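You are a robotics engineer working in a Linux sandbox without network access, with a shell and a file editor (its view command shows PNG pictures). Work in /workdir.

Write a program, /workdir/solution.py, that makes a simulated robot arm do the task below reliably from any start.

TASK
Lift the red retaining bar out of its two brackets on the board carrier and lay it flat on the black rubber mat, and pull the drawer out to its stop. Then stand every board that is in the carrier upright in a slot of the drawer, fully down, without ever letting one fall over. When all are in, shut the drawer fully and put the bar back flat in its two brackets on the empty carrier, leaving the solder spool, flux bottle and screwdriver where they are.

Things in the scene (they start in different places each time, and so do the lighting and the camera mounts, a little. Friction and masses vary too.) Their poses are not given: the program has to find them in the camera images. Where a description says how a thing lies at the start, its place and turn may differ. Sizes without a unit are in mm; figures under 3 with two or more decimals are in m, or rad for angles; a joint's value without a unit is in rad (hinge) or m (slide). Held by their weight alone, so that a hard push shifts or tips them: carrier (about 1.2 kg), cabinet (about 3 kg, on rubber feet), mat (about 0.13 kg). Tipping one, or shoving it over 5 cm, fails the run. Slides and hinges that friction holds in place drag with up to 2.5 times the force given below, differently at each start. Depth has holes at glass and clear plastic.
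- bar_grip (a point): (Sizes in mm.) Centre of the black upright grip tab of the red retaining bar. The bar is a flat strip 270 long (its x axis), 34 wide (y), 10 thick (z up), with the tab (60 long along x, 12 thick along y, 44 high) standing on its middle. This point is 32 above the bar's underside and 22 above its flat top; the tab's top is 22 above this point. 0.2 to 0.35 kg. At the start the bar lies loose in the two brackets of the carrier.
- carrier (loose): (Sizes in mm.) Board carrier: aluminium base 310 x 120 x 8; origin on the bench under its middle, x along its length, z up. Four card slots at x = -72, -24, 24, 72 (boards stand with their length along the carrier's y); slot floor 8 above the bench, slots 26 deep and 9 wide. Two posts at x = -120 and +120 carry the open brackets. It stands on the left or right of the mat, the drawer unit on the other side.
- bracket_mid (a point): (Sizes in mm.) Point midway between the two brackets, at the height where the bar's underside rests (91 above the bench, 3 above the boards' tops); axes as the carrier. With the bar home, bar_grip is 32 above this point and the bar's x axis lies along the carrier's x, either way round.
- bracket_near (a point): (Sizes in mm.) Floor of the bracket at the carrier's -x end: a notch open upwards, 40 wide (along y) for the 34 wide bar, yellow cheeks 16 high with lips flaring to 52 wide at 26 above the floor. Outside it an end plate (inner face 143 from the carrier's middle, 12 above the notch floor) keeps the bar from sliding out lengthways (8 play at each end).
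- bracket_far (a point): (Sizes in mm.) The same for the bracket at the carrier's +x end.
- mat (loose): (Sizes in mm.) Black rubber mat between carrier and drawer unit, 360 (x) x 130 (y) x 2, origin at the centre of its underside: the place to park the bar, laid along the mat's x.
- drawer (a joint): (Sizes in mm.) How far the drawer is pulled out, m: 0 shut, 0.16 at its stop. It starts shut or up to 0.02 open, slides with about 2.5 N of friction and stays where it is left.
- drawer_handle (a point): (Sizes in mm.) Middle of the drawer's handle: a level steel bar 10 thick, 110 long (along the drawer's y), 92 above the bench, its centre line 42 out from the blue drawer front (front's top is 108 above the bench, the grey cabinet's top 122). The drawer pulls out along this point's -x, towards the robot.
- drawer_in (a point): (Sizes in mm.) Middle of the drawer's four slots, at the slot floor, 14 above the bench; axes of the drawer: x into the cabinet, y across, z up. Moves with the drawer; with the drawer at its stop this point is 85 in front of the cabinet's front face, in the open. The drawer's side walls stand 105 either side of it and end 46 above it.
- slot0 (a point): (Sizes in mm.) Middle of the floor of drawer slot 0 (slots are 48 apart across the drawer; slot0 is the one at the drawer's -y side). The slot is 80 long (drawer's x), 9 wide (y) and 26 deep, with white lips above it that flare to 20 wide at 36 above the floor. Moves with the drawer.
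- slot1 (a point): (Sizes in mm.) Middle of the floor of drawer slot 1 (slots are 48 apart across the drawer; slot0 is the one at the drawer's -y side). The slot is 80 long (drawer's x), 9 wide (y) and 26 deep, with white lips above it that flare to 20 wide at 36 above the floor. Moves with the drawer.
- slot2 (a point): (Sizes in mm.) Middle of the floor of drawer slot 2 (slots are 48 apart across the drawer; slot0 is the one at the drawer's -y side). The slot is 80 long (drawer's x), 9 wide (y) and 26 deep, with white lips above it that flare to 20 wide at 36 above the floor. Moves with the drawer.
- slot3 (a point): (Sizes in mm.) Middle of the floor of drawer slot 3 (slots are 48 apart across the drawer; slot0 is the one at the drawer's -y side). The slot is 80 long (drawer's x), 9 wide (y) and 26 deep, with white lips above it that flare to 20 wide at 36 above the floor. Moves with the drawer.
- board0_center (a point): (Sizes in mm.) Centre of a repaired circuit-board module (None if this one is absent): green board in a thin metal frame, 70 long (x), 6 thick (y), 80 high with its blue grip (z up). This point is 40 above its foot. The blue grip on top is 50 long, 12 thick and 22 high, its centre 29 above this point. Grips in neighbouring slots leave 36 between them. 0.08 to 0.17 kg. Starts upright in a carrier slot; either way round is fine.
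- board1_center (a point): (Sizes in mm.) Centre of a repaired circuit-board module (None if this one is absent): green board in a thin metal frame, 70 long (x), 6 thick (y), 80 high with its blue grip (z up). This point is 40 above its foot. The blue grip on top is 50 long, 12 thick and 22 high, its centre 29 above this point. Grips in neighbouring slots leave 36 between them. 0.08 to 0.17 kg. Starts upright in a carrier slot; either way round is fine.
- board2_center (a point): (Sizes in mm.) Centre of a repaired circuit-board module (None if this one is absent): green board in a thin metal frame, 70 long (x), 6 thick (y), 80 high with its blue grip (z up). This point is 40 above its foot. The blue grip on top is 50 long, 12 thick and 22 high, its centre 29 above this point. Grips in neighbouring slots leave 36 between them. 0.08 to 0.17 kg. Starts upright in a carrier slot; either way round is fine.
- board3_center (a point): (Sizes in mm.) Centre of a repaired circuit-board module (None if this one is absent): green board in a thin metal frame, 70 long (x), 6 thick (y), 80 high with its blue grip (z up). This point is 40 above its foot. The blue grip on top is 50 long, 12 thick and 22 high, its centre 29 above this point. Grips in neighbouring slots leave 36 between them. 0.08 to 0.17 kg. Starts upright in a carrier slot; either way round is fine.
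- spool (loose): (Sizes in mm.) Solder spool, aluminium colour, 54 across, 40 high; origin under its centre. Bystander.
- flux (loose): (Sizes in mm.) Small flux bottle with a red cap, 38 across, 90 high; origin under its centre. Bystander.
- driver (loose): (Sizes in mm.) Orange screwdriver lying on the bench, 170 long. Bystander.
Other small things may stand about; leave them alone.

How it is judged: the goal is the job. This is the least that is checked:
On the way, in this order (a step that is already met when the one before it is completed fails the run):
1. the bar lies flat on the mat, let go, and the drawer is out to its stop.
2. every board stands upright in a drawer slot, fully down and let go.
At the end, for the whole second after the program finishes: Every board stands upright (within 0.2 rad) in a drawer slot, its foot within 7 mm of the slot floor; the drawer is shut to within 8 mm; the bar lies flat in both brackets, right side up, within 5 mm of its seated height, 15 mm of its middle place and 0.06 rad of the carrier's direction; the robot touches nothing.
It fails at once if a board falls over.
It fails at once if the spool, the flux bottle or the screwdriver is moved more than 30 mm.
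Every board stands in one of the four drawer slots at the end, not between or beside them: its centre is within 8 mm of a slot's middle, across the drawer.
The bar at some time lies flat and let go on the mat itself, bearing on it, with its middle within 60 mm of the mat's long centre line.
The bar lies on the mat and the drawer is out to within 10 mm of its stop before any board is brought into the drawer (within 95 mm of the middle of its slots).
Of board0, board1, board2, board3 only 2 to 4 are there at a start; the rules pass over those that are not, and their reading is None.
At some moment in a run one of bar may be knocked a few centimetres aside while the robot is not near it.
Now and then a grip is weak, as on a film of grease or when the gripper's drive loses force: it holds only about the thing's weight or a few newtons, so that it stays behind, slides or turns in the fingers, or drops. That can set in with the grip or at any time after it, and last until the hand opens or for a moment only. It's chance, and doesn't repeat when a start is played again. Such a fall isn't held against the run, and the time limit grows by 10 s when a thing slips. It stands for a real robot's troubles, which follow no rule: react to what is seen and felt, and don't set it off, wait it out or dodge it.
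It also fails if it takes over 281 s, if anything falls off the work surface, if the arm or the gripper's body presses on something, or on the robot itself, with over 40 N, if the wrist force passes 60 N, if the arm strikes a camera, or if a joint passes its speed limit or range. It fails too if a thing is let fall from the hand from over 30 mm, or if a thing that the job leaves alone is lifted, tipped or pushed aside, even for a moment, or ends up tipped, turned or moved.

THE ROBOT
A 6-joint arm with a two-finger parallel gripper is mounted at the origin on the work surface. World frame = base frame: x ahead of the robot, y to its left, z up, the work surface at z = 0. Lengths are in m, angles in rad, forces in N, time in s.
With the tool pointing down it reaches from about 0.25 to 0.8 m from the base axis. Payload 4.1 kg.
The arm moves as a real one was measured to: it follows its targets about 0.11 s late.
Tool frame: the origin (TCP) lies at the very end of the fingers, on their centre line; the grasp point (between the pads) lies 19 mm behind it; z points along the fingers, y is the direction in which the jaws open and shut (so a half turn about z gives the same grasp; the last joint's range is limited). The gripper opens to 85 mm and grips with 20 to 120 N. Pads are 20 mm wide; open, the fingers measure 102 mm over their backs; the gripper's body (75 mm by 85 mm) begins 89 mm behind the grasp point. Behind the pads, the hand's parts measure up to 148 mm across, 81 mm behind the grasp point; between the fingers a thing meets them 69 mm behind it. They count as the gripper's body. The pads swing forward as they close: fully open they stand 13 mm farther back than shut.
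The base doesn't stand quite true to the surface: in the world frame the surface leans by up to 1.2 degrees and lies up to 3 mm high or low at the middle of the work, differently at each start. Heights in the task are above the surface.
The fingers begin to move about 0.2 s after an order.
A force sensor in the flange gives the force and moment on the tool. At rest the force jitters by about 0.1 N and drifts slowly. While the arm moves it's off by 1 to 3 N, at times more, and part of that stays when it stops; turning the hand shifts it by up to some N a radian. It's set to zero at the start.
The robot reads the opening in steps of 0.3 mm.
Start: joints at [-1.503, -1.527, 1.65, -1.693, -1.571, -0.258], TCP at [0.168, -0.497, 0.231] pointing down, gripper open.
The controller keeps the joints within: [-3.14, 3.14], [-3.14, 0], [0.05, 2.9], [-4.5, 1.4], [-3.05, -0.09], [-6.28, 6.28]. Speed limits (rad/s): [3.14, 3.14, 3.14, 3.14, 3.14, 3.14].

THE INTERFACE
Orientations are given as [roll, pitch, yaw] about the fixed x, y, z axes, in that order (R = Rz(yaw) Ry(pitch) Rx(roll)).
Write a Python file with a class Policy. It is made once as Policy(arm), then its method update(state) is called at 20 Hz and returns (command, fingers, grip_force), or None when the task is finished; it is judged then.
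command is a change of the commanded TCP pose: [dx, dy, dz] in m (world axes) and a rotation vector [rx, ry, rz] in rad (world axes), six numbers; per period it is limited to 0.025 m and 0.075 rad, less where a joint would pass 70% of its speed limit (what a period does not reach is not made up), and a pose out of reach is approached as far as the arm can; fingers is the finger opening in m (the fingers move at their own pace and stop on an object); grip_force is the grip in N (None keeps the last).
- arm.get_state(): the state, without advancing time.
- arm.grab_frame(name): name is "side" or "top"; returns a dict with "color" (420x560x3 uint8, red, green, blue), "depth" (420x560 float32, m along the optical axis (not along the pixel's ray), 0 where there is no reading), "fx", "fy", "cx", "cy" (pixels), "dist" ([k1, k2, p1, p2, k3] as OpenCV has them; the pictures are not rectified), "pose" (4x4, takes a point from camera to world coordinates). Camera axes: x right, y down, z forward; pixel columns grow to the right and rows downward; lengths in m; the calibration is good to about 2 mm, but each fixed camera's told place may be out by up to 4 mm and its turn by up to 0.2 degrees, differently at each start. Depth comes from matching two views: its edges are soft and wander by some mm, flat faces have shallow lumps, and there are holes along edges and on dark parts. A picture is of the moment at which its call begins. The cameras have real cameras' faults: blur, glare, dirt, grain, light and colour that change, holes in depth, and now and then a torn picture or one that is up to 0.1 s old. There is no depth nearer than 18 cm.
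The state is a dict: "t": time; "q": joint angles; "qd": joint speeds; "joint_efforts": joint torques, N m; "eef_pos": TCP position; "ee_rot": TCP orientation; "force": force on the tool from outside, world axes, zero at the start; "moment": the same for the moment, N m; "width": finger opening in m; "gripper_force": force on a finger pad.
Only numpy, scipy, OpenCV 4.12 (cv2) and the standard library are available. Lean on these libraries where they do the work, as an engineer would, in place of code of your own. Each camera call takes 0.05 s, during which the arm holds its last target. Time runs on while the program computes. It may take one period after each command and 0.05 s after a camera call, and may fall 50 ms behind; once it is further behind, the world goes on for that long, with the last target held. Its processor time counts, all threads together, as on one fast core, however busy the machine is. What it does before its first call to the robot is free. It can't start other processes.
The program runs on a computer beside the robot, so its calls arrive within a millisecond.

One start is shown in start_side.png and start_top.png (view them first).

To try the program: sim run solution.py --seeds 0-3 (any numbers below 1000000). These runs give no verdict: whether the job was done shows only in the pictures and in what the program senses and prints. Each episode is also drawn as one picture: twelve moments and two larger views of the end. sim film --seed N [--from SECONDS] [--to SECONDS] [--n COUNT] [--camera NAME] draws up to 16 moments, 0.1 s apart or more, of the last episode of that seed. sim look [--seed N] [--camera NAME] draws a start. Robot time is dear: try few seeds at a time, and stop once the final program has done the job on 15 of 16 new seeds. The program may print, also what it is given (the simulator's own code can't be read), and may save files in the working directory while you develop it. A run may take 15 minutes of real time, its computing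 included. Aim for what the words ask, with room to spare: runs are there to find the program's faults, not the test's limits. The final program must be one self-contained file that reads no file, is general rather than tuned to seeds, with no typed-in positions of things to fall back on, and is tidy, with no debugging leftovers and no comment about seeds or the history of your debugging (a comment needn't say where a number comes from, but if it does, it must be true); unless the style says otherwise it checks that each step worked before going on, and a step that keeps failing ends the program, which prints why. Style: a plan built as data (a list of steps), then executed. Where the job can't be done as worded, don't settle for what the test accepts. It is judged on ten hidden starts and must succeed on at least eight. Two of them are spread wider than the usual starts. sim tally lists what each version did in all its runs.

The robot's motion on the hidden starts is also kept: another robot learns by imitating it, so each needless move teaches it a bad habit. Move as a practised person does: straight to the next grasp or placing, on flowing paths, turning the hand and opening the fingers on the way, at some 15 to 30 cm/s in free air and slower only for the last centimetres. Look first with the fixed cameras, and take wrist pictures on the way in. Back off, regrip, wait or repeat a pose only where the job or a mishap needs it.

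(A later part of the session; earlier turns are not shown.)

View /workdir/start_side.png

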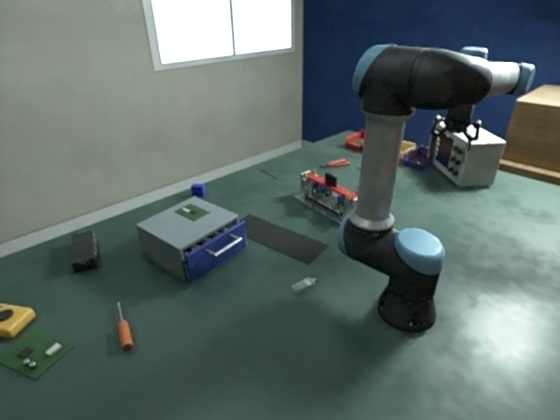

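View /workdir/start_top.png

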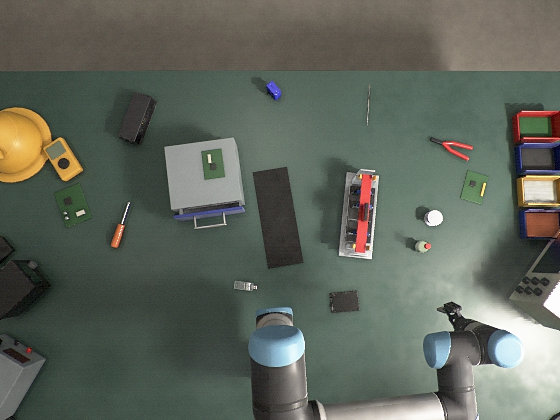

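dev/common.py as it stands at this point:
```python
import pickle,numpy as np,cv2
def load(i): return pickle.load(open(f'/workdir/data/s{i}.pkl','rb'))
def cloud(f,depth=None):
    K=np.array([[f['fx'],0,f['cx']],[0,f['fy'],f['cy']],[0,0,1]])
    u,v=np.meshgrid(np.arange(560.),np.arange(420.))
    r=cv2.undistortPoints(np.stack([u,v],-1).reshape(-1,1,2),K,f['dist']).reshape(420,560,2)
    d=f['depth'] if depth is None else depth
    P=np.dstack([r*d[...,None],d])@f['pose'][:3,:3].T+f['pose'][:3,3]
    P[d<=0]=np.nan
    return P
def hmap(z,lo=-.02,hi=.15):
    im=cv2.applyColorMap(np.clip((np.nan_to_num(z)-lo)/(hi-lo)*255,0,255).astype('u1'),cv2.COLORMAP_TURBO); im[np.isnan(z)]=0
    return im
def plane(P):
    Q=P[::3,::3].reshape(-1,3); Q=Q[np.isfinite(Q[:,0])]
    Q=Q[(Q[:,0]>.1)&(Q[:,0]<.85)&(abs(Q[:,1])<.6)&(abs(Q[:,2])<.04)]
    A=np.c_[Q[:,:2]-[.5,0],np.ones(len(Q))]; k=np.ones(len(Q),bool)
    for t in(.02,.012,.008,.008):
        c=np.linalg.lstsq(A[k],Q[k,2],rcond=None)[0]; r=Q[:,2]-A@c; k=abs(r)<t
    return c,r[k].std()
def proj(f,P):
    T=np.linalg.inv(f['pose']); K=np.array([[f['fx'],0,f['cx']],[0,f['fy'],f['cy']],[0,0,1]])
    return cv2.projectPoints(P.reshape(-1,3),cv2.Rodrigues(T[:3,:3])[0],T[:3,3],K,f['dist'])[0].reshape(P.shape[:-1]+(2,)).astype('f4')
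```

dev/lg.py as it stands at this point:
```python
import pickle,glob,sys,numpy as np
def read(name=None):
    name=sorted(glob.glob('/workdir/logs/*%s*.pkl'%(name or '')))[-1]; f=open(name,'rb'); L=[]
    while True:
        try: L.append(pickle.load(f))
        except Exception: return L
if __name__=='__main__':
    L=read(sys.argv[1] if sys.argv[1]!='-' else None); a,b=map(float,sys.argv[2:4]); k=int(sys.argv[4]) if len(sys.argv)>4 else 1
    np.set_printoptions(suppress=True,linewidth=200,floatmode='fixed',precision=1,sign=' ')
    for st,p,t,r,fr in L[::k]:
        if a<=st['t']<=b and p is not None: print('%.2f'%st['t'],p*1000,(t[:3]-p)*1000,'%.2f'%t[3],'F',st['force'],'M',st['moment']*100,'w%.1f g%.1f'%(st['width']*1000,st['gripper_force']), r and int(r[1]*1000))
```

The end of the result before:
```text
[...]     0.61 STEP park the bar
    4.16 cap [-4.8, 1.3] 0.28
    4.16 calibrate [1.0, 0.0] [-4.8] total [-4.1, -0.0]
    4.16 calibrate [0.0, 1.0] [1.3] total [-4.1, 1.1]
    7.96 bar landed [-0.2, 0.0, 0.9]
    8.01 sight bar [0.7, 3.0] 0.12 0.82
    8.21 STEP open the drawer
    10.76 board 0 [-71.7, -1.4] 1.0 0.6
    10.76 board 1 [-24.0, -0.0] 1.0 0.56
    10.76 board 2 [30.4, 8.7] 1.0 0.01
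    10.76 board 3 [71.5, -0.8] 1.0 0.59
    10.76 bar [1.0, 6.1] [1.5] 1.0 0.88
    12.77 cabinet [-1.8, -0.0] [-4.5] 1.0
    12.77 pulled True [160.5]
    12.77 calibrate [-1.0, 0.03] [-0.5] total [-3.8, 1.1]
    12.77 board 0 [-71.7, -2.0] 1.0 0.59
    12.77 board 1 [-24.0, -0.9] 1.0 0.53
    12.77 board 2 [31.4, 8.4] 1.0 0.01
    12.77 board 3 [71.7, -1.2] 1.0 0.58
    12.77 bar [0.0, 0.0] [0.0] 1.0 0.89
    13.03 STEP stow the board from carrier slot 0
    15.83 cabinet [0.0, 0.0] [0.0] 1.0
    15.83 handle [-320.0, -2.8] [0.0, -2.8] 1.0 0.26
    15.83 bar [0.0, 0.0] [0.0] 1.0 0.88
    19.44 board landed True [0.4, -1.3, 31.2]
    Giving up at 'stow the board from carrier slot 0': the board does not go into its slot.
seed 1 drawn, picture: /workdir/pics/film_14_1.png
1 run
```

```bash
cd /workdir; cat > dev/t4.py <<'E'
import sys; sys.path.insert(0,'/workdir')
from common import *; import lg, solution as S
S.dbg=lambda *a:0
L=lg.read(sys.argv[1] if len(sys.argv)>1 else None); cam=None; ims=[]; big=[]
for st,p,t,r,fr in L:
    if not fr: continue
    fs=[f[2] for f in fr]; cam=cam or S.Camera(fs[0]); v=S.View(cam,fs)
    if st['t']<.3: continue
    s=fr[-1][0]; rot,o=S.bench_frame(cam.plane); pos=rot.apply(s['eef_pos']-o,inverse=True)
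    img=cv2.remap(np.mean([g['color'][:,:,::-1] for g in fs],0).astype('u1'),*cam.maps,1)
    a,b=np.meshgrid(np.arange(.07,-.07,-.0005),np.arange(.07,-.07,-.0005),indexing='ij')
    P=np.dstack([pos[0]+a,pos[1]+b,a*0+pos[2]+.35,a*0+1])@cam.projection.T
    o=cv2.remap(img,(P[...,:2]/P[...,2:]).astype('f4'),None,cv2.INTER_CUBIC); cv2.circle(o,(140,140),78,(0,0,255))
    f=v.fit(S.raised(S.CAP_MODEL,pos[2]),np.append(pos[:2],0),(.012,.012,0)); e=f.pose[:2]-pos[:2]
    print('%.1f'%st['t'],pos.round(3),(e*1000).round(1),f.contrast)
    ims.append(o); big.append(cv2.resize(img[100:320,110:410],None,fx=2,fy=2,interpolation=cv2.INTER_CUBIC))
def grid(ims,n):
    ims=ims+[ims[0]*0]*(-len(ims)%n); return np.vstack([np.hstack(ims[i:i+n]) for i in range(0,len(ims),n)])
cv2.imwrite('dev/o.png',grid(ims,6));cv2.imwrite('dev/o2.png',grid(big[:12],3))
E
python3 dev/t4.py
```

View /workdir/dev/o.png

View /workdir/dev/o2.png

```text
4.2 [0.473 0.304 0.163] [-4.8  1.8] 0.27922487258911133
4.9 [0.478 0.304 0.112] [-5.3  2.3] 0.2692125240961711
8.0 [0.62  0.11  0.024] [-6.   3.7] 0.30091766516367596
10.8 [ 0.451 -0.194  0.076] [-5.3  7.8] 0.18293221791585287
12.8 [ 0.308 -0.189  0.076] [-6.   8.5] 0.15674511591593424
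15.8 [0.403 0.294 0.059] [-4.2  2.5] 0.2725439469019572
```

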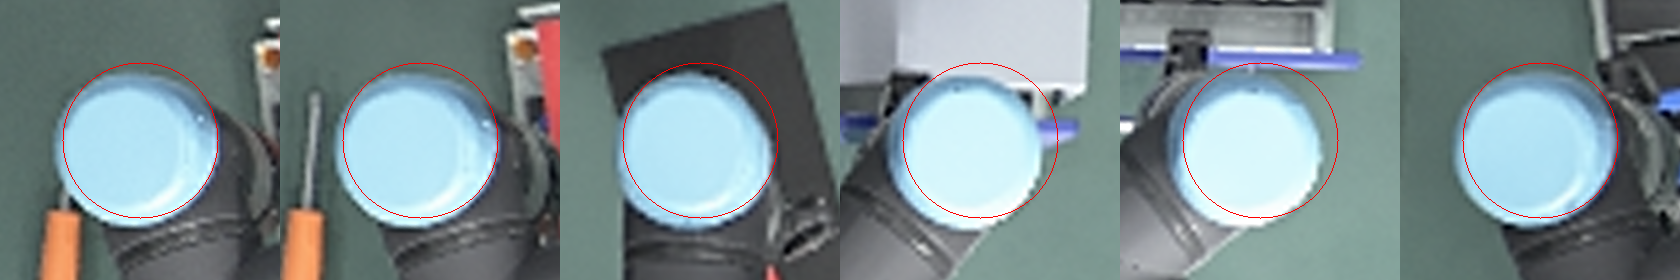

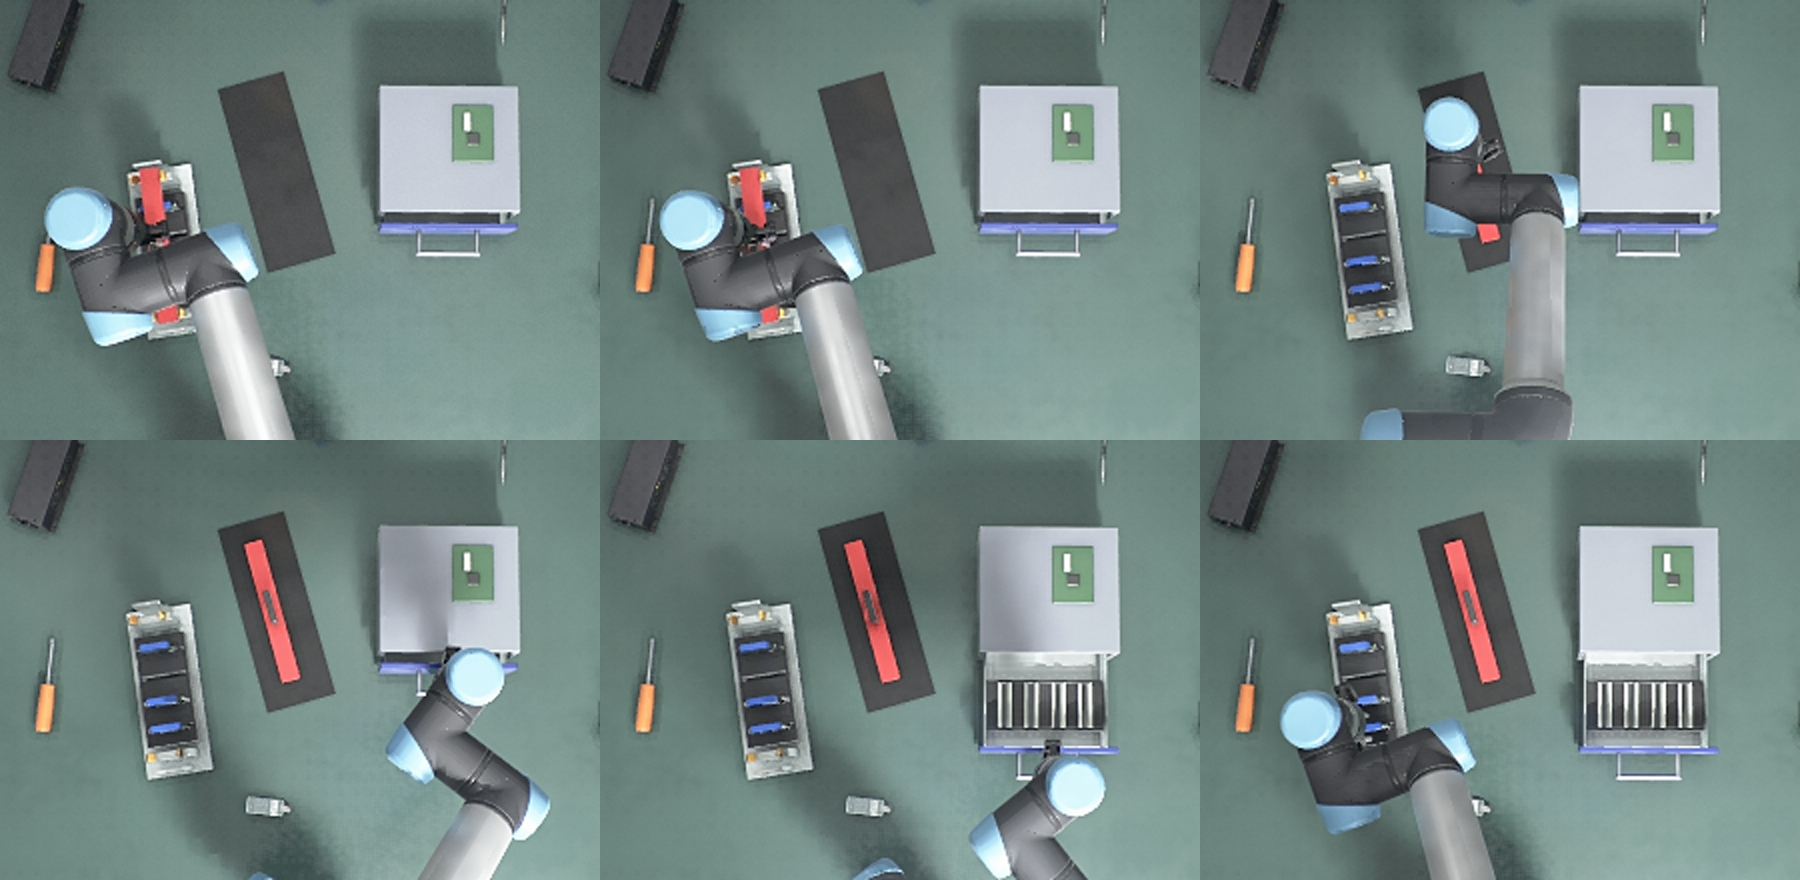

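```bash
cd /workdir; cat > dev/t5.py <<'E'
import sys; sys.path.insert(0,'/workdir')
from common import *; import lg, solution as S
S.dbg=lambda *a:0
L=lg.read(sys.argv[1] if len(sys.argv)>1 else None); cam=None; V=[]
for st,p,t,r,fr in L:
    if not fr: continue
    fs=[f[2] for f in fr]; cam=cam or S.Camera(fs[0]); V.append((S.View(cam,fs),cv2.remap(np.mean([g['color'][:,:,::-1] for g in fs],0).astype('u1'),*cam.maps,1)))
sc=S.Scene(V[0][0])
def ortho(img,pose,z,sx,sy,res=.00025):
    a,b=np.meshgrid(np.arange(sx,-sx,-res),np.arange(sy,-sy,-res),indexing='ij'); A=S.axes(pose[2])
    P=np.dstack([pose[0]+a*A[0,0]+b*A[1,0],pose[1]+a*A[0,1]+b*A[1,1],a*0+z,a*0+1])@cam.projection.T
    o=cv2.remap(img,(P[...,:2]/P[...,2:]).astype('f4'),None,cv2.INTER_CUBIC)
    for k in np.arange(-.2,.201,.01):
        r=int((sx-k)/res); cc=int((sy-k)/res)
        cv2.line(o,(0,r),(8,r),(0,0,255)); cv2.putText(o,'%d'%round(k*1000),(10,r+4),0,.35,(0,0,255))
        cv2.line(o,(cc,0),(cc,8),(0,0,255)); cv2.putText(o,'%d'%round(k*1000),(cc-10,20),0,.35,(0,0,255))
    return o
v,img=V[6]; sc.handle=S.shifted(sc.cabinet,-.32); sc.see_drawer(v)
cv2.imwrite('dev/o.png',np.hstack([ortho(img,S.shifted(sc.handle,.126),.048,.14,.13),ortho(V[5][1],sc.carrier,.088,.14,.07)]))
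E
python3 dev/t5.py; python3 dev/lg.py - 15.6 20 | awk 'NR<22 || NR>58'; python3 dev/lg.py - 12 13.4
```

View /workdir/dev/o.png

```text
15.63 [ 399.8  294.7   79.2] [ -0.0  -0.0 -15.2] 1.71 F [-4.4  7.2  0.0] M [ 2.9 -0.3  9.6] w33.9 g0.0 34
15.68 [ 399.8  294.7   74.2] [ -0.0  -0.0 -12.9] 1.71 F [-4.5  8.6 -0.3] M [ 2.3 -2.1  9.5] w33.9 g0.0 34
15.73 [ 399.7  294.7   69.4] [-0.0 -0.0 -9.4] 1.71 F [-4.3  8.7 -0.5] M [ 3.0 -3.9  8.5] w33.9 g0.0 34
15.78 [ 399.6  294.6   65.3] [ 0.1  0.0 -5.3] 1.71 F [-4.5  7.8 -1.4] M [ 2.0 -1.1  9.5] w33.9 g0.0 0
15.83 [ 399.7  294.7   60.1] [ 0.1  0.0 -0.1] 1.71 F [-4.6  7.6 -0.4] M [ 2.6 -1.3 10.7] w33.9 g0.0 0
16.14 [ 399.7  294.7   60.0] [ 0.0  0.0  0.0] 1.71 F [-3.4  7.6  0.7] M [  8.1 -50.7   8.7] w11.8 g2.6 0
16.19 [ 399.8  294.7   60.1] [-0.1 -0.0 -0.1] 1.71 F [-5.0  7.5  1.4] M [ 4.0 -2.2  9.6] w10.8 g22.1 0
16.24 [ 399.8  294.7   60.1] [-0.1 -0.0  1.3] 1.71 F [-5.3  7.7  2.0] M [  6.8   0.1  11.1] w10.8 g22.2 0
16.29 [ 399.8  294.7   60.1] [-0.0 -0.0  3.8] 1.71 F [-4.7  7.8  0.2] M [  6.7 -12.6  11.1] w10.8 g22.0 0
16.34 [ 399.6  294.6   60.5] [ 0.1  0.1  8.1] 1.71 F [-4.8  7.2 -1.6] M [ 4.1 -1.4  9.3] w10.8 g21.9 0
16.39 [ 399.5  294.6   61.8] [  0.2   0.1  11.7] 1.71 F [-4.6  7.6 -2.4] M [ 2.1 -1.0  9.5] w10.8 g21.9 0
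16.44 [ 399.5  294.6   64.6] [  0.3   0.1  13.9] 1.71 F [-4.6  8.3 -2.3] M [ 1.1 -0.7  9.6] w10.8 g21.9 0
16.49 [ 399.5  294.6   68.5] [  0.2   0.1  14.9] 1.71 F [-4.6  8.1 -2.0] M [ 2.5 -1.9  9.4] w10.8 g21.9 0
16.54 [ 399.6  294.6   73.1] [  0.1   0.1  15.5] 1.71 F [-4.7  8.0 -1.6] M [ 2.3 -2.0  9.0] w10.8 g21.9 0
16.59 [ 399.6  294.6   77.9] [  0.1   0.0  17.6] 1.71 F [-4.4  8.2 -1.8] M [ 2.5 -1.0 10.2] w10.8 g21.9 0
16.64 [ 399.6  294.6   82.9] [  0.1   0.0  21.4] 1.71 F [-4.0  7.8 -2.0] M [ 3.6 -2.3 10.3] w10.8 g21.9 0
16.69 [ 399.6  294.6   88.6] [  0.1   0.1  25.6] 1.71 F [-3.7  7.1 -2.4] M [ 4.2 -3.1  8.0] w10.8 g21.9 0
16.74 [ 399.6  294.6   95.6] [  0.2   0.1  28.5] 1.71 F [-4.1  8.5 -2.5] M [ 1.8  0.4  8.3] w10.8 g21.9 0
16.79 [ 399.6  294.6  104.0] [  0.1   0.1  30.0] 1.71 F [-4.5  7.8 -2.4] M [ 3.7 -0.7  9.1] w10.8 g21.9 0
16.84 [ 399.7  294.7  113.3] [  0.0   0.0  30.6] 1.71 F [-3.4  8.4 -2.5] M [ 2.3 -2.2 10.8] w10.8 g21.9 0
16.89 [ 399.8  294.7  123.0] [ 0.0 -0.6 31.2] 1.71 F [-3.9  7.3 -1.9] M [ 1.2 -2.0  9.5] w10.8 g21.9 0
18.79 [ 431.8 -107.5  176.4] [  0.7 -13.5 -26.5] -0.04 F [ 2.2  4.0 -0.0] M [-24.1  -8.0   9.2] w10.8 g21.9 0
18.84 [ 432.2 -114.0  168.8] [  0.3  -6.9 -28.8] -0.04 F [ 1.6  3.9 -0.2] M [-23.7  -6.0   7.8] w10.8 g21.9 0
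18.89 [ 432.5 -118.0  160.0] [  0.0  -2.9 -29.9] -0.04 F [ 1.0  3.9  0.0] M [-17.0  -6.6   8.2] w10.8 g21.9 0
18.94 [ 432.6 -119.8  150.5] [ -0.1  -1.1 -29.4] -0.04 F [ 2.1  3.9 -1.5] M [-10.0  -5.1  10.3] w10.8 g21.9 0
18.99 [ 432.6 -120.6  140.7] [ -0.1  -0.3 -26.7] -0.04 F [ 1.4  4.7 -1.5] M [-3.8 -6.7  7.5] w10.8 g21.9 0
19.04 [ 432.5 -120.8  131.3] [ -0.0  -0.1 -22.3] -0.04 F [ 2.2  4.5 -2.0] M [-0.1 -6.0  8.4] w10.8 g21.9 0
19.09 [ 432.4 -120.8  122.7] [  0.1  -0.1 -16.9] -0.04 F [ 2.3  4.6 -2.3] M [ 2.2 -6.0  9.0] w10.8 g21.9 0
19.14 [ 432.3 -120.8  115.7] [  0.2  -0.1 -12.4] -0.04 F [ 1.8  4.6 -2.1] M [ 1.7 -5.9  7.5] w10.8 g21.9 0
19.19 [ 432.3 -120.8  110.5] [ 0.2 -0.1 -9.7] -0.04 F [ 1.8  5.1 -2.0] M [ 0.8 -5.2 10.1] w10.8 g21.9 0
19.24 [ 432.3 -120.8  106.7] [ 0.2 -0.1 -8.4] -0.04 F [ 2.1  5.0 -1.1] M [ 1.4 -6.1 10.3] w10.8 g21.9 0
19.29 [ 432.3 -120.8  103.7] [ 0.2 -0.1 -7.8] -0.04 F [ 2.4  5.6 -0.4] M [ 5.9  7.6  9.0] w10.8 g22.1 0
19.34 [ 432.8 -121.2  101.7] [-0.3  0.3 -8.3] -0.04 F [ 2.8  3.9  0.4] M [-81.5 -25.0   9.4] w10.8 g22.1 0
19.39 [ 432.8 -121.7   99.2] [ 0.0  0.0  0.0] -0.04 F [ 2.5 -3.0  5.0] M [-255.7   -0.6   14.2] w10.8 g22.5 0
19.44 [ 432.9 -122.2   97.2] [-0.1  0.5  2.0] -0.04 F [ 1.8 -4.6  5.8] M [-337.5    2.3   17.8] w10.8 g23.3 None
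12.02 [ 345.3 -189.8   77.1] [-23.9   1.0  -0.1] 1.54 F [ 3.9  3.3 -7.3] M [-109.9 -172.1    9.6] w8.0 g20.9 0
12.07 [ 337.4 -189.5   77.1] [-21.1   1.0  -0.1] 1.54 F [ 2.6  3.6 -7.2] M [-118.0 -163.8   10.6] w8.0 g20.9 0
12.12 [ 329.8 -189.3   77.1] [-16.6   0.8  -0.1] 1.54 F [ 1.9  4.9 -6.9] M [-105.1 -146.5   11.0] w8.0 g21.0 0
12.17 [ 323.3 -189.0   77.1] [-11.7   0.6  -0.1] 1.54 F [ 0.7  5.0 -7.2] M [-108.5 -130.1   12.7] w8.0 g21.0 0
12.22 [ 318.3 -188.9   77.1] [-8.0  0.5 -0.1] 1.54 F [ 0.7  4.9 -5.8] M [-107.0 -125.9   13.2] w8.0 g21.0 0
12.27 [ 314.9 -188.7   77.1] [-5.8  0.4 -0.1] 1.54 F [ 0.9  4.4 -6.3] M [-111.1 -133.3   11.1] w8.0 g21.0 0
12.32 [ 312.6 -188.7   77.1] [-4.8  0.4 -0.1] 1.54 F [ 1.5  3.6 -6.4] M [-113.3 -146.0   12.4] w8.0 g21.0 0
12.37 [ 311.0 -188.6   77.1] [-4.4  0.4 -0.1] 1.54 F [ 1.4  3.8 -6.6] M [-115.3 -149.9   12.5] w8.0 g21.0 0
12.42 [ 309.6 -188.6   77.1] [-4.3  0.4 -0.1] 1.54 F [ 1.6  3.5 -4.9] M [-121.5 -152.4   13.1] w8.0 g21.0 0
12.47 [ 308.3 -188.6   77.1] [-4.2  0.4 -0.1] 1.54 F [ 1.9  4.1 -4.5] M [-120.9 -156.6   11.8] w8.0 g21.0 0
12.52 [ 307.1 -188.6   77.1] [-4.2  0.4 -0.1] 1.54 F [ 1.5  4.1 -4.1] M [-123.4 -154.9   11.4] w8.0 g21.0 0
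12.57 [ 305.8 -188.5   77.1] [-3.8  0.4 -0.1] 1.54 F [ 2.0  4.0 -4.6] M [-126.7 -154.4   12.0] w8.0 g21.1 0
12.62 [ 304.6 -188.5   77.1] [-3.2  0.4 -0.1] 1.54 F [ 2.2  4.0 -5.0] M [-118.8 -183.0   12.7] w8.0 g21.0 0
12.67 [ 303.8 -188.2   77.1] [ 0.0  0.0  0.0] 1.54 F [ 6.6  7.9 -5.2] M [ -20.9 -303.1   10.1] w8.0 g21.1 0
12.72 [ 303.1 -188.0   77.1] [ 0.7 -0.1  0.0] 1.54 F [ 4.6  7.5 -4.9] M [ -13.5 -260.7   10.2] w8.0 g21.1 34
12.77 [ 303.9 -188.1   77.0] [ 0.3 -0.1  0.1] 1.54 F [ 0.1  8.0 -2.8] M [   3.0 -125.3   11.5] w8.0 g21.2 34
13.03 [ 304.2 -188.2   77.1] [ 0.0 -0.0  1.3] 1.54 F [-3.2  7.7  0.5] M [ 3.4 -0.7 10.2] w23.9 g0.0 34
13.08 [ 304.2 -188.2   77.1] [ 0.0 -0.0  4.0] 1.54 F [-3.4  7.8  0.2] M [ 2.8 -1.0  9.1] w31.4 g0.0 34
13.13 [ 304.2 -188.1   77.6] [ 0.1 -0.1  8.5] 1.54 F [-3.4  7.5  0.3] M [ 3.7 -1.1  9.8] w33.9 g0.0 34
13.18 [ 304.1 -188.1   79.1] [ 0.1 -0.1 14.0] 1.54 F [-3.8  8.1 -0.9] M [ 3.3 -1.2 11.6] w33.9 g0.0 34
13.23 [ 304.1 -188.0   82.0] [ 0.1 -0.1 20.0] 1.54 F [-3.1  8.4 -1.1] M [ 3.7 -0.2 10.3] w33.9 g0.0 34
13.28 [ 304.1 -188.0   86.9] [  0.5   1.6  25.7] 1.54 F [-2.9  9.0 -1.1] M [ 2.8 -1.1  9.7] w33.9 g0.0 34
13.33 [ 304.1 -188.0   93.6] [  1.3   5.9  28.3] 1.54 F [-3.0  7.7 -1.4] M [-1.4  0.2 10.2] w33.9 g0.0 34
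13.38 [ 304.3 -187.4  102.1] [  2.5  12.5  27.9] 1.54 F [-4.0  7.5 -0.8] M [-10.2   0.4   9.9] w33.9 g0.0 34
```

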